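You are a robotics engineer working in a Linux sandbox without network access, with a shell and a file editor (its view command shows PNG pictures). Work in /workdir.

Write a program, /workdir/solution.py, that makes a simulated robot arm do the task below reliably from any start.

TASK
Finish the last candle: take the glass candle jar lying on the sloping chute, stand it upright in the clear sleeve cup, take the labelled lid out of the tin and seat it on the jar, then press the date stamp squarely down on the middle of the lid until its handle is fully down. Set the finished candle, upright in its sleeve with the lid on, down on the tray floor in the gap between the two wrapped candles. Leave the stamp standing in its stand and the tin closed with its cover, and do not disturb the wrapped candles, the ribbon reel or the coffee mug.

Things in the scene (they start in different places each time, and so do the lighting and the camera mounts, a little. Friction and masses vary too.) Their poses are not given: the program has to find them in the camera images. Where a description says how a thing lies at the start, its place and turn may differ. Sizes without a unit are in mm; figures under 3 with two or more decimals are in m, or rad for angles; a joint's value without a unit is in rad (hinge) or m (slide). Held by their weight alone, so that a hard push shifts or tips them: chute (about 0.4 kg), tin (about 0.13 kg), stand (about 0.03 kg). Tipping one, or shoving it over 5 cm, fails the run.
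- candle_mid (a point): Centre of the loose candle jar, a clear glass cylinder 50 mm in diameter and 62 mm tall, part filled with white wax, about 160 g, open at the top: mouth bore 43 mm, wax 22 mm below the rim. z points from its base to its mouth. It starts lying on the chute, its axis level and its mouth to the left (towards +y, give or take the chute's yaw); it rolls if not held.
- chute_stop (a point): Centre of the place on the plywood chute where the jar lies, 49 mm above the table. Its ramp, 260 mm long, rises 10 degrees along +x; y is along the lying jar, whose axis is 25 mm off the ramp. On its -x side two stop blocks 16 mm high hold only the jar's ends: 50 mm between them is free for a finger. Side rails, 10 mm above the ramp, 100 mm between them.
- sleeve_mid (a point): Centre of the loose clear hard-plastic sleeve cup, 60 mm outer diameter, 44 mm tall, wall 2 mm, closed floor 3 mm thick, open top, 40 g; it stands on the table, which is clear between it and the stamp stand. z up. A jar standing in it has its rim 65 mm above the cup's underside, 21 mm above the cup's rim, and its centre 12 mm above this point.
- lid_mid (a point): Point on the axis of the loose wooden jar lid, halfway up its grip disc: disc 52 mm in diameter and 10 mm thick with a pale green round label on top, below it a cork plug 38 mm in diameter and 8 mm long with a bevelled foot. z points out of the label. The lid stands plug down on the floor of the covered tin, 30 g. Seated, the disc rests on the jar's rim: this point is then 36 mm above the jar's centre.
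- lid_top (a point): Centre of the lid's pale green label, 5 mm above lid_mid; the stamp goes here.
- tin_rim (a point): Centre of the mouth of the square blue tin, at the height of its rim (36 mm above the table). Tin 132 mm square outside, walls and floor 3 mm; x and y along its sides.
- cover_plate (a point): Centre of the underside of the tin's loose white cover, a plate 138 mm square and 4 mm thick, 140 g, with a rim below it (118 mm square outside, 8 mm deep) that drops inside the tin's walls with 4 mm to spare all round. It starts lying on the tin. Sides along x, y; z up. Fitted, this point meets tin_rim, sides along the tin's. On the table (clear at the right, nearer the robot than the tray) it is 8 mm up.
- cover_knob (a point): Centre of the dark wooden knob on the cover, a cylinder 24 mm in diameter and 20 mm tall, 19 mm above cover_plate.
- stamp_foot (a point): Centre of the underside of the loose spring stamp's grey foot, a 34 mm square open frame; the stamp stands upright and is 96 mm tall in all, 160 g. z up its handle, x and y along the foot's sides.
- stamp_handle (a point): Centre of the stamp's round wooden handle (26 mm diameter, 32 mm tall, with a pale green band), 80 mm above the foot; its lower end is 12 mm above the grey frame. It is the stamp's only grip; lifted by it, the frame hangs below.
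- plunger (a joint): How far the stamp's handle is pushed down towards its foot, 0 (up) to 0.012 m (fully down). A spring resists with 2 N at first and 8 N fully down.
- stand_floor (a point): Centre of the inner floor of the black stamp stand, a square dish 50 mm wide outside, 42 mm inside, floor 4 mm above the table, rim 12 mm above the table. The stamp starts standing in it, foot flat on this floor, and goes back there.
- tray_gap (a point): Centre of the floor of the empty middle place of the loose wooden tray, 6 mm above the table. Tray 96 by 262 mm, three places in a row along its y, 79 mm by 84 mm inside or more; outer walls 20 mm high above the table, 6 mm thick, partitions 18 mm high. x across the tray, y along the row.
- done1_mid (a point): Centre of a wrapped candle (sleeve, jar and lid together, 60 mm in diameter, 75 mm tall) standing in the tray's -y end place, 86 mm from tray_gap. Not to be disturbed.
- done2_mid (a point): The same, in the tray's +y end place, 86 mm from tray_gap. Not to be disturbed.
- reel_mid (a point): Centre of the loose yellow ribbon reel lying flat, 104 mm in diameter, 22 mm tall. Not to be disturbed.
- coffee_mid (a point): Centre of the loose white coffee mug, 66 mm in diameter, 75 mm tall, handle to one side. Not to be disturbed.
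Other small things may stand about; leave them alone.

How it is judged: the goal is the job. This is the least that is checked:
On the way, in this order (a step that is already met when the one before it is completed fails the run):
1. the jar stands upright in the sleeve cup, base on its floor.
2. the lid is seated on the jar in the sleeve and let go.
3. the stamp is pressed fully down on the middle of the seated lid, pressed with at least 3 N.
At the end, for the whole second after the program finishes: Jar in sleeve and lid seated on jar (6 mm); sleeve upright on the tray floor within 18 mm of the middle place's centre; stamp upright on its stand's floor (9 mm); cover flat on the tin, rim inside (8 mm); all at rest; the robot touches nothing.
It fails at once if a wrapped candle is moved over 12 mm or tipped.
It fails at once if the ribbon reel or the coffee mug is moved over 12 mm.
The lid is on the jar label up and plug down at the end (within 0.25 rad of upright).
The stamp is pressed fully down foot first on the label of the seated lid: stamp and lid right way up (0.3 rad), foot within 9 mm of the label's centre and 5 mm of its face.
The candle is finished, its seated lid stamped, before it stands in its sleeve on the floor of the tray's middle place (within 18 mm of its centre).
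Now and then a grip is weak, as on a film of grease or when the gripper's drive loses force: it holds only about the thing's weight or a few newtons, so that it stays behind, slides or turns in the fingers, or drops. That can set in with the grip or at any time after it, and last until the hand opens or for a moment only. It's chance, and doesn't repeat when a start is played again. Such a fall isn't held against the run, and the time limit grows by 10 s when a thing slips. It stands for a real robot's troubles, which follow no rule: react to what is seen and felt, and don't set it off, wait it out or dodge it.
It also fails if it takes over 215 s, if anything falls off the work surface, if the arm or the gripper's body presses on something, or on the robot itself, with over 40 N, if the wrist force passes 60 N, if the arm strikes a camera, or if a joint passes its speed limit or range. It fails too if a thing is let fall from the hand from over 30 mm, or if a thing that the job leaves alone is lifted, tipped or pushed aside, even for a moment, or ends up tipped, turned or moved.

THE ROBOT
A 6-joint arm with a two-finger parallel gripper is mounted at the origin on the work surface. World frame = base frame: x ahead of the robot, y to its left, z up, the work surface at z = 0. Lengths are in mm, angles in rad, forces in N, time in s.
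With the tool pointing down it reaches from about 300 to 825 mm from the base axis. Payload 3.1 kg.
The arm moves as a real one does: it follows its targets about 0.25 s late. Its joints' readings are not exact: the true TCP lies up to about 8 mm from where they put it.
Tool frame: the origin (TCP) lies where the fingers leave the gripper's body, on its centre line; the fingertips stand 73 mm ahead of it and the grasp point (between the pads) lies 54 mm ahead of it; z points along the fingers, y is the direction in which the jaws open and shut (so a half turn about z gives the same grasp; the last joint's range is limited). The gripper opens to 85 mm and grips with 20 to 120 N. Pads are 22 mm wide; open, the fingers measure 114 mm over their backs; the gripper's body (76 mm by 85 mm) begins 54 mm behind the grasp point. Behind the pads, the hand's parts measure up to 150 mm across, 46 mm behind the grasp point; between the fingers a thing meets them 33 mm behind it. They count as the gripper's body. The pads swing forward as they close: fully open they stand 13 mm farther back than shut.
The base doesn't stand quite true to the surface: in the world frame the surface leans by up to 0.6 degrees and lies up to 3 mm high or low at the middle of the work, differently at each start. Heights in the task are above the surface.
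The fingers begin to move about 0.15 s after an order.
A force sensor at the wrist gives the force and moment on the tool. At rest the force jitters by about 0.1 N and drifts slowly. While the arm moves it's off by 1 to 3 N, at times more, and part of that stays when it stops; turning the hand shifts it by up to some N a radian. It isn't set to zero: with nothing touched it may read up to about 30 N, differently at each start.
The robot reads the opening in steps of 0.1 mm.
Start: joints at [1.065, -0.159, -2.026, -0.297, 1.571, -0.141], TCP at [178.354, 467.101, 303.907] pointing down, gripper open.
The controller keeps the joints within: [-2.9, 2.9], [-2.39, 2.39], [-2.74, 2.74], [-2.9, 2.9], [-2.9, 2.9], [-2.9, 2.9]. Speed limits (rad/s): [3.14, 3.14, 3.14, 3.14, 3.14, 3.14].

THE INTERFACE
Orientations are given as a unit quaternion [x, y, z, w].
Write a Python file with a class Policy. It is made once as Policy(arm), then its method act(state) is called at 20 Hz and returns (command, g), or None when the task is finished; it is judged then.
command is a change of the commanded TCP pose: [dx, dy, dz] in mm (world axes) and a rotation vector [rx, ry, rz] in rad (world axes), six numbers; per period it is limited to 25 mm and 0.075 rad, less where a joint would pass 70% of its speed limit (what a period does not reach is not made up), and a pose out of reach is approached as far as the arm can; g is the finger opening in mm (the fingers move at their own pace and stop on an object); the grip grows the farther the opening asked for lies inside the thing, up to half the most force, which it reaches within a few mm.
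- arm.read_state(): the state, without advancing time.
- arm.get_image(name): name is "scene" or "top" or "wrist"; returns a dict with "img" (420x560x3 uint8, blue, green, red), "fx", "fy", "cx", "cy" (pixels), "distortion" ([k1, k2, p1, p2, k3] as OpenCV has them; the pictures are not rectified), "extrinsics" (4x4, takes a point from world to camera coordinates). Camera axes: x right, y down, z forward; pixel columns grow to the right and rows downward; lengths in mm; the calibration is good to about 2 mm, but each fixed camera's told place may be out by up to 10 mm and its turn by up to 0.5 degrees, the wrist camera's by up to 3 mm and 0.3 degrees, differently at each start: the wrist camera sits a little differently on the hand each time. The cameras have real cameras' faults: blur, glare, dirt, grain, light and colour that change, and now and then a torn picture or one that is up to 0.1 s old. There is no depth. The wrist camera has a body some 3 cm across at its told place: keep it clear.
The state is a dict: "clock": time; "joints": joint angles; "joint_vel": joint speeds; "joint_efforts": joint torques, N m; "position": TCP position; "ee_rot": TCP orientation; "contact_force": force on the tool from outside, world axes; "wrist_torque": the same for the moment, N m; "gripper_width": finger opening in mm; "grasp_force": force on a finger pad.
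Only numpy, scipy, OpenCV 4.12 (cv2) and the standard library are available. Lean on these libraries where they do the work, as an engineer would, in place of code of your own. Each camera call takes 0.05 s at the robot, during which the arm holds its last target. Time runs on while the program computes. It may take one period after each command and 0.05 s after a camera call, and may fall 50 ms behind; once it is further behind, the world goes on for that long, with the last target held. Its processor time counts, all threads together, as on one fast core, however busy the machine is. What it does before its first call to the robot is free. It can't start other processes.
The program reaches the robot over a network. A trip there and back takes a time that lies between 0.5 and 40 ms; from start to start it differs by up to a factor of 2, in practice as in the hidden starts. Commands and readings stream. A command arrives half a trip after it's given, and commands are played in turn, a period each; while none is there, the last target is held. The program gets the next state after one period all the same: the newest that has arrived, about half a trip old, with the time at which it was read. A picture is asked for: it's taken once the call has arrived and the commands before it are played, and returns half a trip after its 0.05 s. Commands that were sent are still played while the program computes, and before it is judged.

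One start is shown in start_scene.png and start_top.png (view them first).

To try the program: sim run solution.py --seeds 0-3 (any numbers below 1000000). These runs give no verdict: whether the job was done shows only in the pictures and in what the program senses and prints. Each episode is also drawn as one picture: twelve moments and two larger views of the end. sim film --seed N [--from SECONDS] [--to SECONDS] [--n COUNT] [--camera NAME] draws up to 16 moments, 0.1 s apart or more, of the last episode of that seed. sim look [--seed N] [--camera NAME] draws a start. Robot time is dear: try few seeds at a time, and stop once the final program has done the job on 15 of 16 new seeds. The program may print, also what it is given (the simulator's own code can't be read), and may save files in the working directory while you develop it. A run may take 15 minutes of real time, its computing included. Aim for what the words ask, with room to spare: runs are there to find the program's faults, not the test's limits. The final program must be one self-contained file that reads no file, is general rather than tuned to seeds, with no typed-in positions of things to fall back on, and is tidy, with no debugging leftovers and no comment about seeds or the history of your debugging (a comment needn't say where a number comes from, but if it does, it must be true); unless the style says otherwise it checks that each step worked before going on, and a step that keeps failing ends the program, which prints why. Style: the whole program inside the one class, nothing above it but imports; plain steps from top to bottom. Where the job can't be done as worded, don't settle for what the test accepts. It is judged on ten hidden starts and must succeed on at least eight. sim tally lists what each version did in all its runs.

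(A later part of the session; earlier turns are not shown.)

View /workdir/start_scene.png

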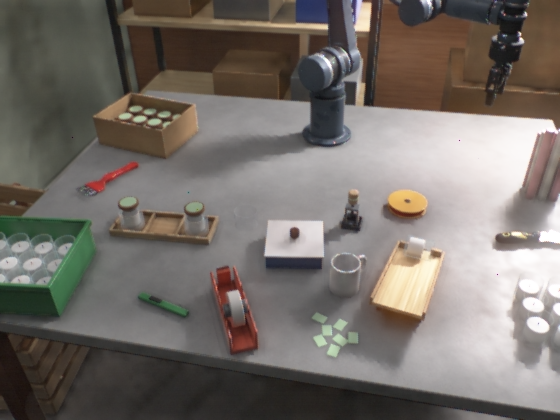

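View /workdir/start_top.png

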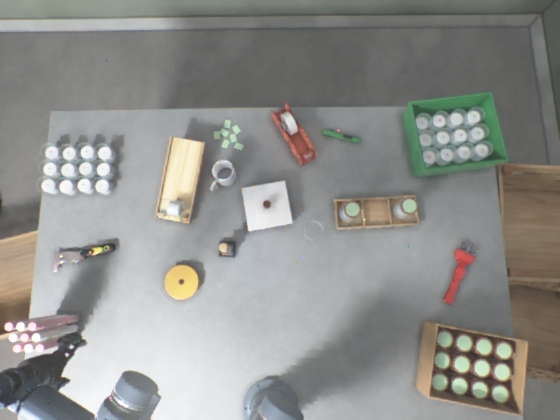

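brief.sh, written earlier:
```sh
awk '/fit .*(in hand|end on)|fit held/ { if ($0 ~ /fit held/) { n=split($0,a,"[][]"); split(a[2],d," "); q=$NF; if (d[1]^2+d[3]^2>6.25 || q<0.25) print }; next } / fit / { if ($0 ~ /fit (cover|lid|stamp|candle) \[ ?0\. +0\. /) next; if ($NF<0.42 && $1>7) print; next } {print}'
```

```bash
cd /workdir && cat -n solution.py | sed -n 1,430p
```

```bash
cd /workdir && cat -n solution.py | sed -n 431,900p
```

```bash
cd /workdir && cat dev/wrap.py dev/brief.sh dev/ed.py dev/t8.py; ls dev data | head -100; sim tally
```

```text
     1	import cv2
     2	import numpy as np
     3	from scipy.interpolate import RBFInterpolator
     4	from scipy.optimize import minimize
     5	from scipy.spatial.transform import Rotation
     6	
     7	
     8	class Policy:
     9	    """Finishes the last candle.
    10	
    11	    Lengths are in mm. A thing's pose is [x, y, z, yaw] of the middle of its underside; a lying
    12	    thing's yaw points to its top. The hand's pose is [x, y, z, yaw, roll, lean] of the point where
    13	    the shut fingertips meet. Methods that take time are generators of commands. A failed check
    14	    raises RuntimeError, and the step is tried again from a fresh look.
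    15	    """
    16	
    17	    PERIOD = 0.05
    18	    TRIES = 5
    19	    TIP = 73.0              # from the TCP to the shut fingertips
    20	    OPEN = 85.0
    21	    YAW = np.pi / 2         # the hand's usual turn: jaws along x, camera to the left
    22	    LEAN = np.pi / 4        # of the hand before and after it swings a lying thing upright
    23	    LOOK_HEIGHT = 130.0     # of the fingertips, clear of everything on the table
    24	    HEADROOM = 18.0         # under a carried thing
    25	    TOUCH_FORCE = 3.0
    26	    PRESS_FORCE = 12.0      # more than the stamp's spring and weight together
    27	    GRIP_FORCE = 35.0       # a sound grip squeezes harder than this
    28	    STROKE = 12.0
    29	    RAMP = np.radians(10)
    30	    SLIDE = 4.0             # a thing that moves farther in the fingers has slipped
    31	    WORKSPACE = (520, 0), (270, 510)    # middle and half size of the part of the table that is searched
    32	    CELL = 3.0              # of the map of that part
    33	    MATCH = 0.3             # least outline score that counts as seeing a thing
    34	
    35	    # half length, half width, height
    36	    SIZE = {"jar": (25, 25, 62), "lying jar": (31, 25, 50), "sleeve": (30, 30, 44),
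    37	            "lid": (26, 26, 18), "candle": (30, 30, 75), "cover": (69, 69, 37),
    38	            "tin": (66, 66, 36), "stamp": (17, 17, 96), "lying stamp": (80, 17, 34),
    39	            "stand": (25, 25, 12), "tray": (48, 131, 20), "chute": (130, 56, 40),
    40	            "reel": (52, 52, 22)}
    41	    # width between the pads, height of the fingertips above the underside, extra opening
    42	    GRIP = {"jar": (50, 47, 20), "lying jar": (50, 14, 26), "lid": (52, 10, 12),
    43	            "cover": (24, 17, 24), "stamp": (26, 72, 24), "lying stamp": (26, 6, 26),
    44	            "candle": (60, 32, 18)}
    45	    # from where a lying thing is gripped to its underside
    46	    HANG = {"jar": 31, "stamp": 80}
    47	    # what a thing may stand on, and how far its underside then is above that one's
    48	    SEATS = {"jar": {"sleeve": 3, "chute": 24}, "lying jar": {"chute": 24},
    49	             "lid": {"jar": 54, "tin": 3}, "cover": {"tin": 28},
    50	             "stamp": {"stand": 4, "lid": 18}, "candle": {"tray": 6}}
    51	    # for outlines that are not round, the turn after which they look the same
    52	    SYMMETRY = {"cover": np.pi / 2, "tin": np.pi / 2, "stand": np.pi / 2, "stamp in stand": np.pi / 2,
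    53	                "tray": np.pi, "chute": 2 * np.pi, "lying jar": 2 * np.pi, "lying stamp": 2 * np.pi}
    54	    # where the hand stands to look at a large thing, from its usual place right above it
    55	    VIEWPOINT = {"tray": (0, 0, 70), "chute": (-50, 0, 30)}
    56	
    57	    def __init__(self, arm):
    58	        self.arm = arm
    59	        self.state = None
    60	        self.hand = None                    # commanded pose
    61	        self.home = None                    # where the hand is out of the top camera's way
    62	        self.opening = self.OPEN
    63	        self.outlines = self.make_outlines()
    64	        self.hand_camera = None             # the wrist camera's projection matrix in the tool frame
    65	        self.pose = {}                      # where each thing is believed to be
    66	        self.lost = set()                   # things that got away and may lie anywhere
    67	        self.table_points = []
    68	        self.cells = self.grid(*self.WORKSPACE, 0, self.CELL, "sleeve")
    69	        self.first_map = None               # the table as the top camera first showed it
    70	        self.bare = None                    # how far each cell is from any edge in that map
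    71	        self.held = None                    # name of the thing in the hand
    72	        self.in_hand = None                 # its frame in the tool frame
    73	        self.first_hold = None              # finger opening, outline shift and score when gripped
    74	        self.stand_seen = False             # from close up
    75	        self.failures = 0                   # of the current step
    76	        self.steps = self.job()
    77	
    78	    def act(self, state):
    79	        self.state = state
    80	        return next(self.steps, None)
    81	
    82	    # ------------------------------------------------------------------ the job
    83	
    84	    def job(self):
    85	        self.hand = self.measured_hand()
    86	        self.home = np.r_[self.hand[:4], 0, 0]
    87	        try:
    88	            for step in (self.survey, self.sweep, self.open_tin, self.put_jar_in_sleeve, self.seat_lid,
    89	                         self.stamp_lid, self.return_stamp, self.close_tin, self.put_candle_in_tray):
    90	                yield from self.attempt(step)
    91	            print("The candle is finished.")
    92	        except RuntimeError as why:
    93	            print(f"Giving up: {why}")
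    94	
    95	    def attempt(self, step):
    96	        for self.failures in range(self.TRIES):
    97	            try:
    98	                yield from step()
    99	                return
   100	            except RuntimeError as why:
   101	                print(f"{self.state['clock']:.0f} s, {step.__name__}: {why}")
   102	            yield from self.free_hand()
   103	        raise RuntimeError(f"{step.__name__} failed {self.TRIES} times")
   104	
   105	    def survey(self):
   106	        """Finds the large things with the fixed cameras."""
   107	        yield from self.wait(0.5 * self.failures)
   108	        self.calibrate_wrist_camera()
   109	        top = self.photo("top")
   110	        for name, outline, turn in (("tin", "covered tin", 0.8), ("tray", "tray", 0.6),
   111	                                    ("chute", "chute", 0.6), ("reel", "reel", 0)):
   112	            poses = self.grid(*self.WORKSPACE, turn, 8, outline)
   113	            pose, score = self.best_of(top, outline, poses, 8, rise=0)
   114	            if score < self.MATCH:
   115	                pose, score = self.best_of(self.photo("scene"), outline, poses, 8, rise=0)
   116	            if score < self.MATCH:
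   117	                raise RuntimeError(f"the fixed cameras do not show the {name}")
   118	            self.pose[name] = pose
   119	        self.pose["cover"] = self.seat_on("cover", "tin")
   120	        self.first_map = self.table_map(top)
   121	        edges = cv2.morphologyEx(self.first_map, cv2.MORPH_GRADIENT, np.ones((3, 3))).max(axis=2) > 0.25
   122	        self.bare = self.CELL * cv2.distanceTransform(np.uint8(~edges), cv2.DIST_L2, 5).ravel()
   123	
   124	    def sweep(self):
   125	        """Finds the small things with the wrist camera, going over the free table from the middle outwards."""
   126	        points = self.cells[:, :2]
   127	        middle = np.mean([self.pose[name][:2] for name in ("tin", "tray", "reel")], axis=0)
   128	        unseen = np.exp(-(np.linalg.norm(points - middle, axis=1) / 250) ** 2)
   129	        unseen *= (self.room(points) > 30) & (np.hypot(*points.T) > 370)
   130	        window = np.array([220, 150])
   131	        for _ in range(6):
   132	            gain = cv2.blur(self.as_map(unseen), tuple(np.int32(window[::-1] / self.CELL)), borderType=cv2.BORDER_CONSTANT)
   133	            centre = self.cells[gain.argmax()]
   134	            unseen[np.all(np.abs(points - centre[:2]) < window / 2, axis=1)] = 0
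   135	            view = yield from self.look_at("sleeve", centre - [0, 25, 0, 0], higher=55)
   136	            for name, outline in (("sleeve", "sleeve"), ("stand", "stamp in stand")):
   137	                if name not in self.pose:
   138	                    form, pose = self.best_in_view(view, [outline])
   139	                    if form:
   140	                        self.pose[name] = pose
   141	            if "sleeve" in self.pose and "stand" in self.pose:
   142	                self.pose["stamp"] = self.seat_on("stamp", "stand")
   143	                return
   144	        raise RuntimeError("the sleeve or the stamp is nowhere to be seen")
   145	
   146	    def open_tin(self):
   147	        yield from self.locate("cover")
   148	        if self.room(self.pose["cover"][:2], ["cover"]) < 100:
   149	            spot = self.free_spot("cover", self.frame(self.pose["tray"]) @ [-200, -30, 0, 1])
   150	            yield from self.pick("cover")
   151	            yield from self.place(np.r_[spot, self.held_pose()[3]])
   152	            yield from self.locate("cover")
   153	        if self.apart("cover", "tin") < 170:
   154	            raise RuntimeError("the cover is still at the tin")
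   155	
   156	    def put_jar_in_sleeve(self):
   157	        if "jar" not in self.pose and "lying jar" not in self.pose:
   158	            if (yield from self.find_jar_on_chute()):
   159	                yield from self.stand_up("jar")
   160	        yield from self.locate("sleeve")
   161	        yield from self.locate_upright("jar")
   162	        if self.apart("jar", "sleeve") > 6:
   163	            yield from self.pick("jar")
   164	            yield from self.place(self.seat_on("jar", "sleeve"), depth=41)
   165	            yield from self.locate("jar")
   166	            yield from self.locate("sleeve")
   167	        if self.apart("jar", "sleeve") > 6:
   168	            raise RuntimeError("the jar is not in the sleeve")
   169	
   170	    def seat_lid(self):
   171	        if "lid" not in self.pose:
   172	            yield from self.locate("tin")
   173	            self.pose["lid"] = self.seat_on("lid", "tin")
   174	        yield from self.locate("lid")
   175	        if self.failures and self.apart("lid", "jar") > 40:
   176	            yield from self.locate("jar")
   177	            yield from self.locate("lid")
   178	        yield from self.pick("lid")
   179	        seat = self.seat_on("lid", "jar")
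   180	        yield from self.place(seat, depth=8)
   181	        view = yield from self.locate("lid")
   182	        height = self.fit(view, "lid", self.pose["lid"], (3, 3, 9, 0))[0][2]
   183	        if self.apart("lid", "jar") > 4.5 or height - seat[2] > 4:
   184	            raise RuntimeError("the lid is not seated on the jar")
   185	
   186	    def stamp_lid(self):
   187	        yield from self.pick_stamp()
   188	        label = np.r_[self.seat_on("stamp", "lid")[:3], self.held_pose()[3]]
   189	        if np.isinf((yield from self.carry(label))):
   190	            raise RuntimeError("the stamp is askew in the fingers")
   191	        touching = self.hand_for(label)
   192	        yield from self.move(touching + [0, 0, 5, 0, 0, 0], speed=40, tolerance=1)
   193	        force = yield from self.descend(touching[2] - self.STROKE, self.PRESS_FORCE, spare=8, give=3)
   194	        stroke = touching[2] - self.measured_hand()[2]
   195	        yield from self.move(touching + [0, 0, 10, 0, 0, 0], speed=60)
   196	        slide = self.check_hold()
   197	        if force < self.PRESS_FORCE or stroke < self.STROKE - 5 or abs(slide) > self.SLIDE:
   198	            if not np.isinf(slide):     # leave it on the lid for a fresh grip
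   199	                yield from self.descend(self.hand_for(label)[2], self.TOUCH_FORCE)
   200	                yield from self.release("stamp", label)
   201	            raise RuntimeError(f"poor press: {force:.0f} N over {stroke:.0f} mm, slid {slide:.0f} mm")
   202	
   203	    def return_stamp(self):
   204	        if not self.held:
   205	            yield from self.pick_stamp()
   206	        yield from self.place(self.seat_on("stamp", "stand"), depth=8)
   207	        view = yield from self.locate("stamp")
   208	        rim_score = self.fit(view, "stand", self.pose["stand"], (3, 3, 0, 0))[1]
   209	        if self.apart("stamp", "stand") > 6 or rim_score < 0.5 * self.MATCH:
   210	            raise RuntimeError("the stamp is not in its stand")
   211	
   212	    def close_tin(self):
   213	        yield from self.locate("cover")
   214	        if self.failures and self.apart("cover", "tin") > 170:
   215	            yield from self.locate("tin")
   216	            yield from self.locate("cover")
   217	        yield from self.pick("cover")
   218	        seat = self.seat_on("cover", "tin")
   219	        yield from self.place(seat, depth=8)
   220	        yield from self.locate("cover")
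   221	        if self.apart("cover", "tin") > 6.5 or self.pose["cover"][2] - seat[2] > 3:
   222	            raise RuntimeError("the cover does not lie flat on the tin")
   223	
   224	    def put_candle_in_tray(self):
   225	        if "candle" not in self.pose:
   226	            self.pose["candle"] = self.pose.pop("sleeve")
   227	            del self.pose["jar"], self.pose["lid"]
   228	        yield from self.locate("tray")
   229	        yield from self.locate("candle")
   230	        yield from self.pick("candle")
   231	        yield from self.place(self.seat_on("candle", "tray"), depth=14)
   232	        yield from self.locate("candle")
   233	        if self.apart("candle", "tray") > 13:
   234	            raise RuntimeError("the candle is not in the tray's middle place")
   235	
   236	    # ------------------------------------------------------------------ handling
   237	
   238	    def find_jar_on_chute(self):
   239	        """Whether the jar is seen lying against the chute's stop blocks."""
   240	        view = yield from self.locate("chute")
   241	        chute = self.pose["chute"]
   242	        stop = np.r_[(self.frame(chute) @ [-97, 0, 24, 1])[:3], chute[3] + np.pi / 2]
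   243	        self.pose["lying jar"], score = self.fit(view, "lying jar", stop, (2, 6, 0, 0))
   244	        return score > self.MATCH
   245	
   246	    def pick_stamp(self):
   247	        """Takes the stamp, and notes where its stand is."""
   248	        view = yield from self.locate_upright("stamp")
   249	        if self.apart("stamp", "stand") > 35:
   250	            yield from self.locate("stand")
   251	            yield from self.locate("stamp")
   252	        elif not self.stand_seen:
   253	            # The stamp hides part of the stand, but its own place says where the stand is too.
   254	            self.pose["stand"][2] = self.table_height(self.pose["stand"][None])[0]
   255	            self.measure(view, "stamp", self.pose["stamp"], span=6)
   256	            stamp = self.pose["stamp"]
   257	            stand = self.fit(view, "stand", np.r_[stamp[:2], self.pose["stand"][2:]], (3, 3, 0, 0.2))[0]
   258	            self.pose["stand"] = np.r_[(stamp[:2] + stand[:2]) / 2, stand[2:]]
   259	            stamp[3] = stand[3]
   260	        self.stand_seen = True
   261	        yield from self.pick("stamp")
   262	
   263	    def locate_upright(self, name):
   264	        """Locates a thing, and stands it up first if it is lying."""
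   265	        lying = "lying " + name
   266	        view = yield from self.locate(name)
   267	        if lying in self.pose:
   268	            pose = self.pose[lying]
   269	            if self.seat_under(lying, pose)[0] == "table" or abs(self.wrap(pose[3] - self.YAW)) > 0.6:
   270	                # The leaning hand needs room, and the thing's top to the left.
   271	                spot = self.free_spot(lying, pose, hand_side=1)
   272	                yield from self.pick(lying)
   273	                yield from self.place(np.r_[spot, self.YAW])
   274	                view = yield from self.locate(name)
   275	        if lying in self.pose and abs(self.wrap(self.pose[lying][3] - self.YAW)) <= 0.6:
   276	            yield from self.stand_up(name)
   277	            view = yield from self.locate(name)
   278	        if lying in self.pose:
   279	            raise RuntimeError(f"the {name} is still lying")
   280	        return view
   281	
   282	    def stand_up(self, name):
   283	        """Grips a lying thing with the hand leaning towards its top, and swings it upright."""
   284	        lying = "lying " + name
   285	        pose, hang = self.pose[lying], self.HANG[name]
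   286	        width, _, extra = self.GRIP[lying]
   287	        axis = pose[:3] + [0, 0, self.SIZE[lying][1]]
   288	        yaw = self.YAW + self.wrap(pose[3] - self.YAW)
   289	        roll = -self.RAMP if self.seat_under(lying, pose)[0] == "chute" else 0
   290	        grip = np.r_[axis, yaw, roll, -self.LEAN]
   291	        ahead = np.r_[self.rotation(grip).apply([0, 0, 1]), 0, 0, 0]
   292	        grip += (7 + self.setback(width)) * ahead
   293	        above = grip - 45 * ahead
   294	        self.opening = width + extra
   295	        yield from self.move(np.r_[above[:2], self.hand[2], above[3:]], tolerance=20)
   296	        yield from self.move(above, speed=200)
   297	        yield from self.move(grip, speed=80, tolerance=1.5)
   298	
   299	        standing = np.eye(4)
   300	        standing[:3, :3] = Rotation.from_euler("ZXY", [yaw, roll, np.pi / 2]).as_matrix()
   301	        standing[:3, 3] = axis - hang * standing[:3, 2]
   302	        yield from self.grasp(lying, standing, name)
   303	        spot = self.free_spot(name, self.pose["sleeve" if name == "jar" else "stand"], hand_side=-1)
   304	        height = max(grip[2] + 20, self.height_under(pose[None, :2], hang + 30)[0]) + hang
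   305	        yield from self.move(np.r_[grip[:2], height, grip[3:]], speed=120, tolerance=20)
   306	        yield from self.move(np.r_[grip[:2], height, self.YAW, 0, self.LEAN], tolerance=None)
   307	        yield from self.place(np.r_[spot, 0])
   308	
   309	    def pick(self, name):
   310	        """Grips a thing from straight above."""
   311	        pose = self.where(name)
   312	        width, tips, extra = self.GRIP[name]
   313	        self.opening = width + extra
   314	        if name.startswith("lying"):    # jaws across it, as far as the last joint can turn
   315	            bearing = np.arctan2(pose[1], pose[0])
   316	            yaw = pose[3] = bearing + np.clip(self.wrap(pose[3] - bearing + 0.2) - 0.2, -2.95, 2.6)
   317	        else:
   318	            yaw = self.roomy_yaw(name)
   319	            if name not in ("cover", "stamp"):  # a round thing is as turned as the hand takes it
   320	                pose[3] = yaw - self.YAW
   321	        grip = np.r_[pose[:2], pose[2] + tips - self.setback(width), yaw, 0, 0]
   322	        above = np.r_[pose[:2], max(pose[2] + self.SIZE[name][2] + 10, 50), yaw, 0, 0]
   323	        if np.abs(self.hand - above)[[0, 1, 3]] @ [1, 1, 100] > 25:
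   324	            yield from self.move(np.r_[above[:2], self.hand[2], above[3:]], tolerance=10)
   325	        if self.failures:   # things may lie awkwardly now, so feel the way down
   326	            yield from self.move(above, speed=200, tolerance=1)
   327	            if (yield from self.descend(grip[2], 2 * self.TOUCH_FORCE, spare=0)) > self.TOUCH_FORCE:
   328	                yield from self.move(self.hand + [0, 0, 4, 0, 0, 0], speed=60, tolerance=1)
   329	            if self.hand[2] > pose[2] + self.SIZE[name][2] - 6:
   330	                self.lost.add(name)
   331	                raise RuntimeError(f"something keeps the fingers from the {name}")
   332	        else:
   333	            yield from self.move(above, speed=200, tolerance=8)
   334	            yield from self.move(grip, speed=80, tolerance=0.7)
   335	        yield from self.grasp(name, self.frame(pose), name)
   336	
   337	    def grasp(self, name, frame, held_as):
   338	        """Shuts the fingers on a thing, lifts it a little and makes sure that it came along."""
   339	        width = self.GRIP[name][0]
   340	        # Should the sleeve slip, the fingers must not catch the jar and pull it out.
   341	        yield from self.set_fingers(53 if name == "candle" else width - 14)
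   342	        if not -8 < self.state["gripper_width"] - width < 4:
   343	            self.lost.add(name)
   344	            raise RuntimeError(f"the fingers missed the {name}")
   345	        if self.state["grasp_force"] < self.GRIP_FORCE:
   346	            raise RuntimeError(f"the grip on the {name} is weak")
   347	        pose = self.pose.pop(name)
   348	        self.in_hand = np.linalg.inv(self.tool_frame()) @ frame
   349	        self.in_hand[1, 3] = 0      # the jaws centre it
   350	        self.first_hold = (self.state["gripper_width"], *self.see_in_hand(held_as, 9))
   351	        self.held = held_as
   352	
   353	        height = self.hand[2]
   354	        yield from self.move(self.hand + [0, 0, 12, 0, 0, 0], speed=60, tolerance=2)
   355	        slide = self.check_hold()
   356	        if abs(slide) > self.SLIDE or self.state["grasp_force"] < self.GRIP_FORCE:
   357	            yield from self.descend(height, self.TOUCH_FORCE, spare=0)
   358	            yield from self.release(name, pose)
   359	            self.lost.add(name)
   360	            raise RuntimeError(f"the {name} is not held firmly: slid {slide:.0f} mm")
   361	
   362	    def check_hold(self):
   363	        """Looks at the held thing and returns how far it slid down: infinite if it is not made out."""
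   364	        _, first_drop, first_score = self.first_hold
   365	        for _ in range(2):      # a second picture confirms bad news
   366	            drop, score = self.see_in_hand(self.held, 24)
   367	            slide = drop - first_drop if score > 0.55 * first_score else np.inf
   368	            if abs(slide) < 2.5:
   369	                return slide
   370	        if np.isfinite(slide) and not self.leaning():
   371	            self.in_hand = self.in_hand @ self.frame([0, 0, -slide, 0])
   372	        return slide
   373	
   374	    def see_in_hand(self, name, span):
   375	        """How far below its supposed place in the hand the thing is seen, and the score."""
   376	        view = self.photo("wrist", frames=1)[0], self.hand_camera @ self.in_hand
   377	        if self.leaning():      # the camera looks along the thing's axis, and sees it move across
   378	            shift, score = self.fit(view, name + " end on", np.zeros(4), (0.7 * span, 2, 0, 0))
   379	            return shift[0], score
   380	        outline = "jar in hand" if name == "jar" else name
   381	        shift = self.fit(view, outline, np.zeros(4), (0, 0, span, 0))[0]
   382	        return -shift[2], self.fit(view, outline, shift, (2, 2, 0, 0))[1]
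   383	
   384	    def carry(self, goal, depth=0):
   385	        """Takes the held thing to above the goal, no higher than the things on the way demand.
   386	
   387	        Returns how far it slid meanwhile.
   388	        """
   389	        start, end = self.hand, self.hand_for(goal)
   390	        hang = end[2] - goal[2]
   391	        path = np.linspace(start, end, 2 + int(np.hypot(*(end - start)[:2]) / 10))
   392	        track = path[:, :2]
   393	        floor = self.height_under(track, np.hypot(*self.SIZE[self.held][:2]) + 20)
   394	        if self.leaning():      # the hand is wider than the thing, but only higher up
   395	            floor = np.maximum(floor, self.height_under(track - [0, 70], 70) - hang)
   396	        else:
   397	            floor = np.maximum(floor, self.height_under(track, 90) - hang - 55)
   398	        floor[0] = max(floor[0], start[2] - hang - self.HEADROOM)
   399	        floor[-1] = max(floor[-1], goal[2] + depth)
   400	        gaps = np.linalg.norm(track[:, None] - track, axis=2)
   401	        path[:, 2] = (floor - gaps).max(axis=1) + self.HEADROOM + hang
   402	        yield from self.move(*path, speed=170, tolerance=5)
   403	        return self.check_hold()
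   404	
   405	    def place(self, goal, depth=0):
   406	        """Sets the held thing down by touch; it has to sink `depth` past a rim to get there."""
   407	        name = self.held
   408	        slide = yield from self.carry(goal, depth)
   409	        if depth and np.isinf(slide):
   410	            raise RuntimeError(f"the {name} is askew in the fingers")
   411	        end = self.hand_for(goal)
   412	        start = depth + 6 if depth else self.HEADROOM
   413	        yield from self.move(end + [0, 0, start, 0, 0, 0], speed=100, tolerance=0.8)
   414	        yield from self.descend(end[2], self.TOUCH_FORCE)
   415	        short = self.measured_hand()[2] - end[2]
   416	        if depth and short > depth / 2 - (name == "stamp"):     # the stamp's spring gives a little
   417	            yield from self.move(self.hand + [0, 0, 10, 0, 0, 0], speed=60)
   418	            raise RuntimeError(f"the {name} stops {short:.0f} mm short of its place")
   419	        yield from self.release(name, goal)
   420	
   421	    def release(self, name, pose):
   422	        self.held = None
   423	        self.pose[name] = np.array(pose)
   424	        yield from self.set_fingers(self.GRIP[name][0] + self.GRIP[name][2])
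   425	
   426	    def free_hand(self):
   427	        """After a failure: sets down on bare table whatever is still held, and opens the fingers."""
   428	        if self.held:
   429	            name, pose = self.held, self.held_pose()
   430	            try:
```

```text
   431	                yield from self.place(np.r_[self.free_spot(name, pose, -self.leaning()), pose[3]])
   432	            except RuntimeError as why:
   433	                print(f"While setting it aside: {why}")
   434	            self.lost.add(name)
   435	        yield from self.set_fingers(self.opening + 20)
   436	
   437	    def held_pose(self):
   438	        frame = self.tool_frame() @ self.in_hand
   439	        return np.r_[frame[:3, 3], self.yaw_of(frame)]
   440	
   441	    def hand_for(self, goal):
   442	        """The hand pose that brings the held thing to the goal."""
   443	        hand = np.r_[0, 0, 0, self.YAW, 0, self.LEAN * self.leaning()]
   444	        if not self.leaning():
   445	            yaw = self.yaw_of(self.rotation(hand).as_matrix() @ self.in_hand[:3, :3])
   446	            hand[3] += self.wrap(goal[3] - yaw, np.pi / 2 if self.held in ("cover", "stamp") else np.pi)
   447	        hand[:3] = goal[:3] - self.rotation(hand).apply(self.in_hand[:3, 3] - [0, 0, self.TIP])
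   448	        return hand
   449	
   450	    # ------------------------------------------------------------------ moving
   451	
   452	    def tick(self, hand=None):
   453	        """One period: commands the hand to this pose, and notices when a held thing is gone."""
   454	        hand = self.hand if hand is None else hand
   455	        before, after = self.rotation(self.hand), self.rotation(hand)
   456	        swing = after.apply([0, 0, self.TIP]) - before.apply([0, 0, self.TIP])
   457	        change = np.r_[hand[:3] - self.hand[:3] - swing, (after * before.inv()).as_rotvec()]
   458	        self.hand = hand
   459	        yield change, self.opening
   460	        if self.held and self.state["gripper_width"] < (self.first_hold[0] + self.opening) / 2:
   461	            name, pose = self.held, self.held_pose()
   462	            self.held = None
   463	            self.pose[name] = np.r_[pose[:2], self.seat_under(name, pose)[1], pose[3]]
   464	            self.lost.add(name)
   465	            raise RuntimeError(f"the {name} slipped out of the fingers")
   466	
   467	    def move(self, *poses, speed=300, tolerance=3):
   468	        """Moves smoothly along the poses and waits until the arm is within `tolerance` of the last."""
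   469	        path = np.array([self.hand, *poses])
   470	        reach = np.hypot(path[:, 0], path[:, 1]).min()
   471	        speed = min(speed, max(100, 1.3 * (reach - 215)))   # near the base the joints turn fast
   472	        legs = np.diff(path, axis=0)
   473	        times = np.maximum(np.linalg.norm(legs[:, :3], axis=1) / speed,
   474	                           np.linalg.norm(legs[:, 3:], axis=1) / 0.9)
   475	        times = np.r_[0, np.cumsum(times)]
   476	        count = int(max(times[-1], min(0.35, 3 * times[-1])) / self.PERIOD) + 1
   477	        for share in np.linspace(0, 1, count + 1)[1:]:
   478	            time = times[-1] * share ** 2 * (3 - 2 * share)
   479	            yield from self.tick(np.array([np.interp(time, times, axis) for axis in path.T]))
   480	        for _ in range(20 if tolerance else 0):
   481	            if self.lag() < tolerance:
   482	                break
   483	            yield from self.tick()
   484	
   485	    def wait(self, seconds):
   486	        for _ in range(round(seconds / self.PERIOD)):
   487	            yield from self.tick()
   488	
   489	    def settle(self):
   490	        yield from self.wait(0.2)
   491	        for _ in range(26):
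   492	            if np.abs(self.state["joint_vel"]).max() < 0.012:
   493	                break
   494	            yield from self.tick()
   495	
   496	    def go_to(self, hand):
   497	        """Backs the empty hand out, takes it over everything to `hand` and comes to rest there."""
   498	        track = np.linspace(self.hand, hand)[:, :2]
   499	        height = max(self.LOOK_HEIGHT, self.height_under(track, 90).max() + 25)
   500	        if self.leaning():
   501	            back = np.r_[self.rotation(self.hand).apply([0, 0, -50]), 0, 0, 0]
   502	            yield from self.move(self.hand + back, speed=120, tolerance=None)
   503	        if self.hand[2] < height - 10:
   504	            yield from self.move(np.r_[self.hand[:2], height, self.hand[3:]], speed=220, tolerance=25)
   505	        self.opening = self.OPEN
   506	        for _ in range(2):
   507	            yield from self.move(np.r_[hand[:2], max(hand[2], height), hand[3:]], tolerance=None)
   508	            yield from self.settle()
   509	            if self.lag() < 3:
   510	                break
   511	            # The controller's target is not where it was thought to be: take it from the arm at rest.
   512	            yield from self.wait(0.6)
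   513	            self.hand = self.measured_hand()
   514	
   515	    def descend(self, expected, force, spare=12, give=0.5):
   516	        """Goes down until something pushes back with `force`, at most `spare` below the expected height.
   517	
   518	        The springy arm is left commanded `give` below where it was stopped. Returns the force then felt.
   519	        """
   520	        free = self.state["contact_force"][2]
   521	        while self.hand[2] > expected - spare:
   522	            speed = 20 if self.hand[2] > expected + 4 else 10
   523	            yield from self.tick(self.hand - [0, 0, speed * self.PERIOD, 0, 0, 0])
   524	            if self.state["contact_force"][2] - free > force:
   525	                yield from self.tick(np.r_[self.hand[:2], self.measured_hand()[2] - give, self.hand[3:]])
   526	                yield from self.wait(0.3)
   527	                if self.state["contact_force"][2] - free > 0.6 * force:
   528	                    break
   529	        else:
   530	            yield from self.wait(0.3)
   531	        return self.state["contact_force"][2] - free
   532	
   533	    def set_fingers(self, opening):
   534	        self.opening = min(opening, self.OPEN)
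   535	        yield from self.wait(0.3)
   536	        for _ in range(20):
   537	            before = self.state["gripper_width"]
   538	            yield from self.wait(0.1)
   539	            if abs(self.state["gripper_width"] - before) < 0.3:
   540	                break
   541	
   542	    def tool_frame(self):
   543	        frame = np.eye(4)
   544	        frame[:3, :3] = Rotation.from_quat(self.state["ee_rot"]).as_matrix()
   545	        frame[:3, 3] = self.state["position"]
   546	        return frame
   547	
   548	    def measured_hand(self):
   549	        flipped = Rotation.from_quat(self.state["ee_rot"]) * Rotation.from_euler("x", np.pi)
   550	        yaw, roll, lean = flipped.as_euler("ZXY")
   551	        return np.r_[(self.tool_frame() @ [0, 0, self.TIP, 1])[:3], yaw, roll, -lean]
   552	
   553	    def lag(self):
   554	        return np.linalg.norm((self.measured_hand() - self.hand)[:3])
   555	
   556	    def leaning(self):
   557	        return int(abs(self.hand[5]) > 0.1)
   558	
   559	    # ------------------------------------------------------------------ what stands where
   560	
   561	    def where(self, name):
   562	        if name not in self.pose:
   563	            raise RuntimeError(f"the {name} has fallen over")
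   564	        return self.pose[name]
   565	
   566	    def apart(self, one, other):
   567	        return np.hypot(*(self.where(one) - self.where(other))[:2])
   568	
   569	    def table_height(self, points):
   570	        """The table's height at each point, as the arm's readings have it."""
   571	        if not self.table_points:
   572	            return np.zeros(len(points))
   573	        known = np.array(self.table_points)
   574	        return RBFInterpolator(known[:, :2], known[:, 2], kernel="linear", smoothing=10)(points[:, :2])
   575	
   576	    def seat_on(self, name, base):
   577	        return self.where(base) + [0, 0, self.SEATS[name][base], 0]
   578	
   579	    def seat_under(self, name, pose):
   580	        """What the thing would stand on at this place, and at what height."""
   581	        for base in self.SEATS.get(name, ()):
   582	            if base in self.pose and self.distance_to(self.box(base), pose[:2]) == 0:
   583	                return base, self.seat_on(name, base)[2]
   584	        return "table", self.table_height(pose[None])[0]
   585	
   586	    def box(self, name, x=0, y=0, size=None):
   587	        """[x, y, yaw, half length, half width, top] of a thing, or of a part of it at (x, y)."""
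   588	        length, width, height = size or self.SIZE[name]
   589	        centre = self.frame(self.pose[name]) @ [x, y, height, 1]
   590	        return np.r_[centre[:2], self.pose[name][3], length, width, centre[2]]
   591	
   592	    def wrapped_candles(self):
   593	        return [self.box("tray", 0, y, (30, 30, 81)) for y in (86, -86)]
   594	
   595	    def obstacles(self, but=()):
   596	        high_end = self.box("chute", 50, 0, (80, 56, 76))
   597	        return [self.box(name) for name in self.pose if name not in but] + [high_end] + self.wrapped_candles()
   598	
   599	    def distance_to(self, box, points):
   600	        local = (points - box[:2]) @ self.frame([0, 0, 0, box[2]])[:2, :2]
   601	        return np.linalg.norm(np.maximum(np.abs(local) - box[3:5], 0), axis=-1)
   602	
   603	    def room(self, points, but=()):
   604	        """How far each point is from the nearest thing."""
   605	        return np.min([self.distance_to(box, points) for box in self.obstacles(but)], axis=0)
   606	
   607	    def height_under(self, points, radius):
   608	        """The top of the highest thing within `radius` of each point."""
   609	        heights = self.table_height(points)
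   610	        for box in self.obstacles():
   611	            heights = np.where(self.distance_to(box, points) < radius, np.maximum(heights, box[5]), heights)
   612	        return heights
   613	
   614	    def free_spot(self, name, near, hand_side=0):
   615	        """The bare table point nearest to `near` with room for the thing and the hand.
   616	
   617	        A leaning hand needs room on its side too: 1 is to the left, -1 to the right.
   618	        """
   619	        points = self.cells[:, :2]
   620	        room = np.minimum(self.bare + 15, self.room(points, [name]))
   621	        lack = np.maximum(max(np.hypot(*self.SIZE[name][:2]) + 25, 75) - room, 0)
   622	        for box in self.obstacles([name]) if hand_side else ():
   623	            for out, height in ((50, 30), (90, 50), (150, 60)):
   624	                if box[5] > height:
   625	                    lack = np.maximum(lack, 75 - self.distance_to(box, points + [0, hand_side * out]))
   626	        reach = np.hypot(*points.T)
   627	        awkward = (reach < 370) | (reach > 720) | (hand_side * points[:, 1] < -280)
   628	        spot = points[np.argmin(np.linalg.norm(points - near[:2], axis=1) + 20 * lack + 1e4 * awkward)]
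   629	        return np.r_[spot, self.table_height(spot[None])]
   630	
   631	    def roomy_yaw(self, name):
   632	        """The turn of the hand, close to its usual one, that leaves the fingers most room."""
   633	        pose = self.pose[name]
   634	        walls = [self.box("tin", x, y, (66 - abs(x), 66 - abs(y), 36))
   635	                 for x, y in ((64.5, 0), (-64.5, 0), (0, 64.5), (0, -64.5))]
   636	        turns = np.linspace(-1.6, 0.8, 25)
   637	        poses = np.c_[np.tile(pose[:3], (len(turns), 1)), turns]
   638	        room = np.full(len(turns), 8.0)
   639	        for out, up in ((self.opening / 2 + 14, 0), (75, 55)):     # the fingers' backs, the knuckles
   640	            corners = self.placed([(x, y, 0) for x in (out, -out) for y in (-11, 0, 11)], poses)
   641	            for box in self.obstacles([name, "tin"]) + walls:
   642	                if box[5] > pose[2] + self.GRIP[name][1] + up:
   643	                    room = np.minimum(room, self.distance_to(box, corners[..., :2]).min(axis=1))
   644	        return self.YAW + turns[np.argmax(room - np.abs(turns))]
   645	
   646	    # ------------------------------------------------------------------ finding things
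   647	
   648	    def look_at(self, name, pose, higher=0):
   649	        """Takes a wrist picture from above the pose."""
   650	        height = max(self.LOOK_HEIGHT + higher, pose[2] + self.SIZE[name][2] + 40)
   651	        place = np.r_[pose[:2], height] + self.VIEWPOINT.get(name, 0)
   652	        reach = np.hypot(*place[:2])
   653	        place[:2] *= np.clip(reach, 330, 760) / reach
   654	        yield from self.go_to(np.r_[place, self.YAW, 0, 0])
   655	        return self.photo("wrist")
   656	
   657	    def locate(self, name):
   658	        """Measures where a thing is, looking farther and farther from where it should be.
   659	
   660	        A thing that has fallen over is noted as "lying <name>". Returns the view that shows it.
   661	        """
   662	        forms = [form for form in (name, "lying " + name) if form in self.SIZE]
   663	        known = next(form for form in forms if form in self.pose)
   664	        guess = self.pose[known]
   665	        for aside in () if known in self.lost else (0, np.array([50, -30, 0, 0])):  # glare moves with the camera
   666	            view = yield from self.look_at(known, guess + aside)
   667	            if self.measure(view, known, guess):
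   668	                return view
   669	        view = yield from self.search(forms, [guess])
   670	        if view is None:
   671	            yield from self.go_to(self.home)
   672	            view = yield from self.search(forms, self.changed_places(known))
   673	        if view is None:
   674	            raise RuntimeError(f"the {name} is nowhere to be seen")
   675	        if name == "stamp" and name in self.pose:   # its round handle does not show how it is turned
   676	            self.pose[name][3] = guess[3]
   677	        self.lost.discard(known)
   678	        return view
   679	
   680	    def search(self, forms, places):
   681	        """Looks around each place in turn for a thing in any of its forms; returns the view that shows it."""
   682	        for place in places:
   683	            form, pose = self.best_in_view((yield from self.look_at(forms[0], place, higher=100)), forms)
   684	            if form:
   685	                view = yield from self.look_at(form, pose)
   686	                if self.measure(view, form, pose, span=9):
   687	                    for other in set(forms) - {form}:
   688	                        self.pose.pop(other, None)
   689	                    return view
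   690	        return None
   691	
   692	    def changed_places(self, name):
   693	        """Where the table differs most from the first top picture, away from the other things."""
   694	        change = self.table_map(self.photo("top")) - self.first_map
   695	        change = np.abs(change - cv2.GaussianBlur(change, (0, 0), 20)).max(axis=2)
   696	        scores = cv2.GaussianBlur(change, (0, 0), 4).ravel()
   697	        return self.best_places(self.cells, scores * (self.room(self.cells[:, :2], [name]) > 10))
   698	
   699	    def best_in_view(self, view, forms):
   700	        """The form and pose that fit a wrist picture best anywhere in it; no form if none fits."""
   701	        best = (self.MATCH, None, None)
   702	        clear = np.array([0.85, 0.55]) * (self.hand[2] + 10)    # half size of what the fingers leave in view
   703	        for form in forms:
   704	            step = 2 if form == "sleeve" else 6 if self.extent(form) > 90 else 3.5
   705	            poses = self.grid(self.hand[:2] + [0, 20], clear, self.SYMMETRY.get(form, 0) / 2, step, form)
   706	            seats = [base for base in self.SEATS.get(form, ()) if base in self.pose]
   707	            taken = self.obstacles([*forms, *seats, "jar", "sleeve"])
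   708	            if form in ("cover", "lid", "tin", "tray", "chute"):    # these may lie under or on the others
   709	                taken = self.wrapped_candles()
   710	            poses = poses[np.all([self.distance_to(box, poses[:, :2]) > 10 for box in taken], axis=0)]
   711	            if len(poses) == 0:
   712	                continue
   713	            poses[:, 2] = self.table_height(self.hand[None])
   714	            for base in reversed(seats):
   715	                poses[self.distance_to(self.box(base), poses[:, :2]) == 0, 2] = self.seat_on(form, base)[2]
   716	            pose, score = self.best_of(view, form, poses, step, rise=9 if form in ("sleeve", "cover") else 3)
   717	            if form in self.SYMMETRY:   # with so many turns to try, something always fits a little
   718	                score -= 0.08
   719	            if score > best[0]:
   720	                best = (score, form, pose)
   721	            if best[0] > 1.6 * self.MATCH:
   722	                break
   723	        return best[1:]
   724	
   725	    def best_of(self, view, name, poses, step, rise):
   726	        """Fits an outline closely at the most promising of many poses; returns the best pose and its score."""
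   727	        places = self.best_places(poses, self.scorer(view, name, poses, step / 2)(poses))
   728	        span = (step, step, rise, 0.12 * (np.ptp(poses[:, 3]) > 0))
   729	        return max((self.fit(view, name, place, span) for place in places), key=lambda fitted: fitted[1])
   730	
   731	    def best_places(self, poses, scores):
   732	        """The four best poses that lie well apart."""
   733	        places = []
   734	        for _ in range(4):
   735	            places.append(poses[scores.argmax()])
   736	            scores = np.where(np.hypot(*(poses - places[-1])[:, :2].T) < 80, -1, scores)
   737	        return places
   738	
   739	    def measure(self, view, name, guess, span=24):
   740	        """Notes the thing's pose if the picture shows it near the guess."""
   741	        base, height = self.seat_under(name, guess)
   742	        sized = name in ("cover", "tray", "sleeve")    # its size in the picture gives its height
   743	        pose, score = self.fit(view, name, np.r_[guess[:2], height, guess[3]],
   744	                               (span, span, 10 * sized, 0.25 * (name in self.SYMMETRY)))
   745	        if score < self.MATCH:
   746	            return False
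   747	        new_place = all(np.hypot(*(pose[:2] - point[:2])) > 50 for point in self.table_points)
   748	        if sized and new_place and not (name == "cover" and self.failures):   # it may lie on something
   749	            self.table_points.append(pose[:3] - [0, 0, self.SEATS.get(name, {}).get(base, 0)])
   750	        self.pose[name] = pose
   751	        return True
   752	
   753	    def fit(self, view, name, guess, span):
   754	        """The best pose within about `span` of the guess, and its score; a span of 0 holds that part fixed."""
   755	        step = 3 if self.extent(name) > 90 else 1.5
   756	        steps = np.array([step, step, 2 * step, 1.5 * step / self.extent(name)])
   757	        poses = self.lattice(guess, span, steps)
   758	        start = poses[self.scorer(view, name, poses, step / 1.8)(poses).argmax()]
   759	        score = self.scorer(view, name, poses, 0)
   760	        axes = np.diag(steps)[np.nonzero(span)] / 2
   761	        simplex = np.vstack([np.zeros(len(axes)), np.eye(len(axes))])
   762	        best = minimize(lambda u: -score((start + u @ axes)[None])[0], simplex[0], method="Nelder-Mead",
   763	                        bounds=[(-3, 3)] * len(axes),
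   764	                        options={"initial_simplex": simplex, "xatol": 0.05, "fatol": 1e-3})
   765	        return start + best.x @ axes, -best.fun
   766	
   767	    def scorer(self, view, name, around, blur):
   768	        """A function that rates poses like those `around` from 0 to 1, by the contrast across an outline."""
   769	        image, projection = view
   770	        parts = self.outlines[name]
   771	        point, normal, colour, wall, signed = np.split(np.vstack(parts), [3, 6, 9, 10], axis=1)
   772	        ends = np.cumsum([0] + [len(part) for part in parts])
   773	        camera = np.linalg.solve(projection[:, :3], -projection[:, 3])
   774	        focal = np.linalg.norm(np.cross(projection[0, :3], projection[2, :3]))
   775	        pixel = projection[2] @ [*(around[:, :3].mean(axis=0) + point.mean(axis=0)), 1] / focal
   776	        blur = max(blur, 0.9 * pixel)
   777	        image = cv2.GaussianBlur(image, (0, 0), blur / pixel)
   778	        sides = np.vstack([point - 1.3 * blur * normal, point + 1.3 * blur * normal])
   779	
   780	        def rate(poses):
   781	            points = self.placed(sides, poses)
   782	            # Where a solid's wall faces the camera, its outline is the wall's lower edge.
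   783	            eye = camera[:2] - poses[:, :2]
   784	            cos, sin = np.cos(poses[:, 3]), np.sin(poses[:, 3])
   785	            eye = np.c_[cos * eye[:, 0] + sin * eye[:, 1], cos * eye[:, 1] - sin * eye[:, 0]]
   786	            facing = eye @ normal[:, :2].T > (point * normal).sum(axis=1)
   787	            points[..., 2] -= np.tile(facing * wall.T, 2)
   788	            pixels = cv2.perspectiveTransform(points, projection)
   789	            seen = cv2.remap(image, pixels, None, cv2.INTER_LINEAR, borderValue=(np.nan,) * 3)
   790	            inside, outside = np.split(seen, 2, axis=1)
   791	            contrast = np.nan_to_num(np.einsum("pec,ec->pe", inside - outside, np.float32(colour)))
   792	            contrast = np.where(signed.T > 0, contrast, np.abs(contrast))
   793	            shares = np.add.reduceat(contrast / (1 + np.abs(contrast)), ends[:-1], axis=1) / np.diff(ends)
   794	            return np.maximum(shares, 0.01).prod(axis=1) ** (1 / len(parts))
   795	
   796	        return lambda poses: np.concatenate([rate(poses[i:i + 1000]) for i in range(0, len(poses), 1000)])
   797	
   798	    def extent(self, name):
   799	        return np.hypot(*np.vstack(self.outlines[name])[:, :2].T).max()
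   800	
   801	    def grid(self, middle, half_size, turn, step, name):
   802	        """Poses all over an area of the table, close enough together to find this outline."""
   803	        turn_step = 0.2 if name.startswith("lying") else 1.5 * step / self.extent(name)
   804	        return self.lattice((*middle, 0, 0), (*half_size, 0, turn), (step, step, 1, turn_step))
   805	
   806	    def table_map(self, top):
   807	        """The top picture's colour at each cell."""
   808	        image, projection = top
   809	        pixels = cv2.perspectiveTransform(np.float32(self.as_map(self.cells[:, :3])), projection)
   810	        return cv2.medianBlur(cv2.remap(image, pixels, None, cv2.INTER_LINEAR), 3)
   811	
   812	    def as_map(self, per_cell):
   813	        return per_cell.reshape(len(np.unique(self.cells[:, 0])), -1, *per_cell.shape[1:])
   814	
   815	    # ------------------------------------------------------------------ cameras
   816	
   817	    def photo(self, camera, frames=3):
   818	        """A view: the logarithm of the rectified median of a few pictures, and its projection matrix."""
   819	        shots = [self.arm.get_image(camera) for _ in range(frames)]
   820	        self.state = self.arm.read_state()
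   821	        shot = shots[-1]
   822	        matrix = np.array([[shot["fx"], 0, shot["cx"]], [0, shot["fy"], shot["cy"]], [0, 0, 1]])
   823	        median = np.float32(np.median([each["img"] for each in shots], axis=0))
   824	        image = np.log(cv2.undistort(median, matrix, np.array(shot["distortion"])) + 15)
   825	        if camera == "wrist" and self.hand_camera is not None:
   826	            return image, self.hand_camera @ np.linalg.inv(self.tool_frame())
   827	        return image, matrix @ np.array(shot["extrinsics"])[:3]
   828	
   829	    def calibrate_wrist_camera(self):
   830	        """Finds how the camera is shifted on the hand from where it sees the open fingers."""
   831	        image, projection = self.photo("wrist")
   832	        told = projection @ self.tool_frame()
   833	        shift, score = self.fit((image, told), "fingers", np.zeros(4), (6, 6, 6, 0))
   834	        if score < self.MATCH:
   835	            raise RuntimeError("the wrist camera does not show the fingers")
   836	        self.hand_camera = told @ self.frame(shift)
   837	
   838	    def make_outlines(self):
   839	        """For each thing, the parts of its outline in its own frame, sized as the cameras show them.
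   840	
   841	        A part has a row per point: its place, the outward normal, weights that turn the step in log
   842	        blue, green and red across it into a contrast, the height of the wall below it, and whether
   843	        the sign of that contrast counts.
   844	        """
   845	        light, blue = np.ones(3) / 3, np.array([1.0, 0, 0])
   846	        warm, yellow, green = np.array([-1.0, 0, 1]), np.array([-1.0, 1, 0]), np.array([0, 1.0, -1])
   847	
   848	        def part(points, normals, colour, wall=0, signed=True):
   849	            count = len(points)
   850	            return np.c_[points, np.broadcast_to(normals, (count, 3)), np.tile(colour, (count, 1)),
   851	                         np.broadcast_to(wall, count), np.full(count, signed)]
   852	
   853	        def ring(radius, z, colour, y=0, count=32, **options):
   854	            angles = np.linspace(0, 2 * np.pi, count, endpoint=False)
   855	            out = np.c_[np.cos(angles), np.sin(angles), 0 * angles]
   856	            return part(radius * out + [0, y, z], out, colour, **options)
   857	
   858	        def line(start, end, normal, colour, count=10, **options):
   859	            return part(np.linspace(start, end, count), normal, colour, **options)
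   860	
   861	        def sides(x0, x1, y, z, colour, **options):
   862	            return np.vstack([line((x0, s * y, z), (x1, s * y, z), (0, s, 0), colour, **options)
   863	                              for s in (1, -1)])
   864	
   865	        def rectangle(x, y, z, colour, **options):
   866	            ends = [line((s * x, -0.9 * y, z), (s * x, 0.9 * y, z), (s, 0, 0), colour, **options)
   867	                    for s in (1, -1)]
   868	            return np.vstack([sides(-0.9 * x, 0.9 * x, y, z, colour, **options), *ends])
   869	
   870	        def arcs(x0, x1, radius, z, colour, solid=True):
   871	            """The two ends of a lying cylinder."""
   872	            y = np.linspace(-0.8, 0.8, 8) * radius
   873	            up = np.sqrt(radius ** 2 - y ** 2)
   874	            return np.vstack([part(np.c_[np.full(8, x), y, z + up], (out, 0, 0), colour, wall=2 * up * solid)
   875	                              for x, out in ((x0, -1), (x1, 1))])
   876	
   877	        def finger(side):
   878	            y, dark = 0.3 + side * 42.7, -light / 0.2
   879	            return np.vstack([line((-8.7, y, 57), (7.3, y, 57), (0, -side, 0), dark),
   880	                              line((-11.7, y, 35), (-11.7, y, 53), (0, -side, 0), dark),
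   881	                              line((10.3, y + side * 2, 57), (10.3, y + side * 6, 57), (1, 0, 0), dark)])
   882	
   883	        def lid(z):
   884	            return [ring(21.5, z, -warm / 0.08), ring(25.5, z, warm / 0.08, wall=10)]
   885	
   886	        handle = ring(12.7, 96, yellow / 0.05, wall=31)
   887	        rim = np.vstack([ring(25, 62, light / 0.03), ring(21.5, 62, -light / 0.03)])
   888	        wick = ring(1.2, 44, -light / 0.1, count=8)
   889	        wood, rise = warm / 0.07, 245 * np.tan(self.RAMP)
   890	        rails = [line((-125, s * 55.4, 29.4), (120, s * 55.4, 29.4 + rise), (0, s, 0), wood, 24) for s in (1, -1)]
   891	        stops = [line((-130, s * 30, 30), (-130, s * 53, 30), (-1, 0, 0), wood) for s in (1, -1)]
   892	        return {
   893	            "fingers": [finger(1), finger(-1)],
   894	            "cover": [rectangle(69, 69, 12, blue / 0.1, wall=4)],
   895	            "covered tin": [rectangle(69, 69, 40, blue / 0.05, wall=4), ring(12, 65, -light / 0.1, count=12, wall=20)],
   896	            "tin": [rectangle(66, 66, 36, -warm / 0.1, wall=36)],
   897	            "tray": [rectangle(48, 131, 20, wood, wall=20),
   898	                     np.vstack([ring(21.5, 81, -warm / 0.08, y=y, count=16) for y in (86, -86)])],
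   899	            "chute": [np.vstack(rails), np.vstack([line((128, -50, 66), (128, 50, 66), (1, 0, 0), wood), *stops])],
   900	            "reel": [ring(52, 22, warm / 0.2, wall=22), ring(8, 22, -light / 0.1, count=12)],
```

```text
import sys,pickle,time,os,traceback; sys.path.insert(0,'/workdir')
import numpy as np, cv2, solution
np.set_printoptions(precision=2,suppress=True,linewidth=170)
class Policy(solution.Policy):
    verbose=True;quiet=False
    def best_of(s,view,name,*a,**k):
        s.quiet=True;p,q=super().best_of(view,name,*a,**k);s.quiet=False;s.keep(view,name,p,(9,9,0,0),p,q)
        print('%.1f best %s'%(s.state['clock'],name),p,'%.2f'%q,'hand',s.hand[:3]);return p,q
    def __init__(s,arm):
        super().__init__(arm); s.log=[];s.fits=[];s.id='%d_%d'%(time.time()%1e6,os.getpid()%1000);s.t0=time.time()
    def save(s):
        pickle.dump((s.log,s.fits),open('/workdir/dev/data/r_%s.pkl'%s.id,'wb'))
    def act(s,st):
        if not s.log: print('id',s.id)
        t=time.time()
        try: r=super().act(st)
        except Exception: traceback.print_exc(file=sys.stdout); r=None
        s.log.append((st,s.hand,s.opening,s.held,t,time.time()))
        if r is None or len(s.log)%1000==0: s.save()
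        if r is None: print('wall %.0f in act %.0f'%(time.time()-s.t0,sum(l[5]-l[4] for l in s.log)))
        return r
    def keep(s,view,name,guess,span,p,q):
        s.fits.append(dict(t=s.state['clock'],img=cv2.convertScaleAbs(cv2.exp(view[0]),beta=-15),P=view[1],name=name,guess=np.array(guess),span=span,pose=np.array(p),score=q,held=s.held))
    def fit(s,view,name,guess,span):
        t=time.process_time();p,q=super().fit(view,name,guess,span);t=time.process_time()-t
        if tuple(span)!=(2,2,0,0) and not s.quiet: s.keep(view,name,guess,span,p,q)
        if s.verbose and not s.quiet and s.state['clock']>1 and tuple(span)!=(2,2,0,0): print('%.1f fit %s%s'%(s.state['clock'],'held ' if s.held else '',name),'' if s.held else p,'d',p-guess,'q %.2f'%q)
        return p,q
    def descend(s,expected,force,**k):
        f0=s.state['contact_force'][2];n=len(s.log)
        f=yield from super().descend(expected,force,**k)
        if s.verbose: print('%.1f descend %s short %.1f force %.1f peak %.1f'%(s.state['clock'],s.held,s.measured_hand()[2]-expected,s.state['contact_force'][2]-f0,max([l[0]['contact_force'][2] for l in s.log[n:]])-f0),s.state['gripper_width'],round(s.state['grasp_force']))
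        return f
awk '/fit .*(in hand|end on)|fit held/ { if ($0 ~ /fit held/) { n=split($0,a,"[][]"); split(a[2],d," "); q=$NF; if (d[1]^2+d[3]^2>6.25 || q<0.25) print }; next } / fit / { if ($0 ~ /fit (cover|lid|stamp|candle) \[ ?0\. +0\. /) next; if ($NF<0.42 && $1>7) print; next } {print}'
import re
class Ed:
    def __init__(s,f='/workdir/solution.py'): s.f=f;s.s=open(f).read()
    def rep(s,a,b):
        assert s.s.count(a)==1,(s.s.count(a),a); s.s=s.s.replace(a,b)
    def fn(s,name,body):
        m=re.search(r'^    def %s\(.*?(?=^    (def |@|# -----)|\Z)'%name,s.s,re.S|re.M); assert m,name
        s.s=s.s[:m.start()]+(body.strip('\n')+'\n\n' if body.strip() else '')+s.s[m.end():]
    def save(s): open(s.f,'w').write(s.s.rstrip('\n')+'\n')
from off import *
import solution,time
class A:
    def __init__(s,p): s.p=p;s.i=0;s.tag='s0'
    def L(s,n): return [q for q in s.p if q[1]==n and q[0] in('start',s.tag)]
    def get_image(s,n): s.i+=1; return s.L(n)[s.i%3][2]
    def read_state(s): return s.L('wrist')[-1][3]
for f in sorted(glob.glob('data/p1_*'))+sorted(glob.glob('data/p4_*'))[:6]:
    a=A(load(f)[1]);P=solution.Policy(a);P.failures=0;t=time.time();list(P.survey());o=f[5:-4]+' %.1fs'%(time.time()-t)
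    def la(name,pose,higher=0):
        global o; o+=' (%d,%d)'%tuple(pose[:2]);return None;yield
    P.look_at=la;biv=P.best_in_view;P.best_in_view=lambda *a:(None,None)
    try: list(P.sweep())
    except RuntimeError: pass
    print(o)
    if 'p1' in f:
      o='      '
      for a.tag in('s0','s1','s2'):
        v=P.photo('wrist');c=P.state['position']
        for n,step,rise in(('sleeve',2,9),('stamp in stand',3.5,3)):
            poses=P.grid(c[:2]+[20,0],(100,170),P.SYMMETRY.get(n,0)/2,step,n);poses=poses[P.room(poses[:,:2])>10]
            p,q=P.best_of(v,n,poses,step,rise);o+=' %s(%d,%d) %.2f'%(n[:2],p[0],p[1],q)
        o+=' |'
      print(o)
F=[(r,f) for r,f in allfits('r_22') if f['name']=='stamp' and f['t']>1 and f['score']>.2]
print(np.sort([S.fit(V(f),'stamp',f['pose'],(2,2,0,0))[1] for r,f in F if not f['held'] and f['pose'][0]>100]).round(2))
print(np.sort([S.fit(V(f),'stamp',f['pose'],(2,2,0,0))[1] for r,f in F if f['held']]).round(2))
dev:
a.png
b.png
brief.sh
c.png
d_jar.py
d_lid.py
d_stamp.py
data
drop.py
ed.py
lg.py
o1.txt
o2.txt
off.py
probe0.py
probe1.py
probe2.py
probe3.py
probe4.py
sheet.py
t1.py
t2.py
t3.py
t4.py
t5.py
t6.py
t7.py
t8.py
u.py
v1.py
v2.py
v3.py
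v4.py
vis.py
wrap.py
version 1, dev/probe0.py: 2 runs, on seeds 0-1; peak wrist force 0 N, highest fall 0 mm, largest shift of a thing to be left alone 0 mm
version 2, dev/probe1.py: 8 runs, on seeds 0-7; peak wrist force 3 N, highest fall 0 mm, largest shift of a thing to be left alone 0 mm
version 3, dev/probe2.py: 4 runs, on seeds 0-3; peak wrist force 23 N, highest fall 0 mm, largest shift of a thing to be left alone 0 mm
version 4, dev/wrap.py: 2 runs, on seeds 0; peak wrist force 21 N, highest fall 27 mm, largest shift of a thing to be left alone 1 mm
version 5, dev/wrap.py: 2 runs, on seeds 1-2; peak wrist force 15 N, highest fall 0 mm, largest shift of a thing to be left alone 5 mm
version 6, dev/probe3.py: 1 runs, on seeds 1; peak wrist force 0 N, highest fall 0 mm, largest shift of a thing to be left alone 0 mm
version 7, dev/wrap.py: 3 runs, on seeds 1-3; peak wrist force 18 N, highest fall 1 mm, largest shift of a thing to be left alone 4 mm
version 8, dev/d_jar.py: 2 runs, on seeds 4-5; peak wrist force 16 N, highest fall 69 mm, largest shift of a thing to be left alone 1 mm
version 9, dev/d_stamp.py: 2 runs, on seeds 6-7; peak wrist force 36 N, highest fall 44 mm, largest shift of a thing to be left alone 8 mm
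version 10, dev/d_lid.py: 1 runs, on seeds 8; peak wrist force 8 N, highest fall 38 mm, largest shift of a thing to be left alone 2 mm
version 11, dev/wrap.py: 3 runs, on seeds 10-12; peak wrist force 48 N, highest fall 1 mm, largest shift of a thing to be left alone 3 mm
version 12, dev/probe4.py: 20 runs, on seeds 9-28; peak wrist force 1 N, highest fall 0 mm, largest shift of a thing to be left alone 0 mm
The program as it stands hasn't run.
ls: cannot access 'data': No such file or directory
```

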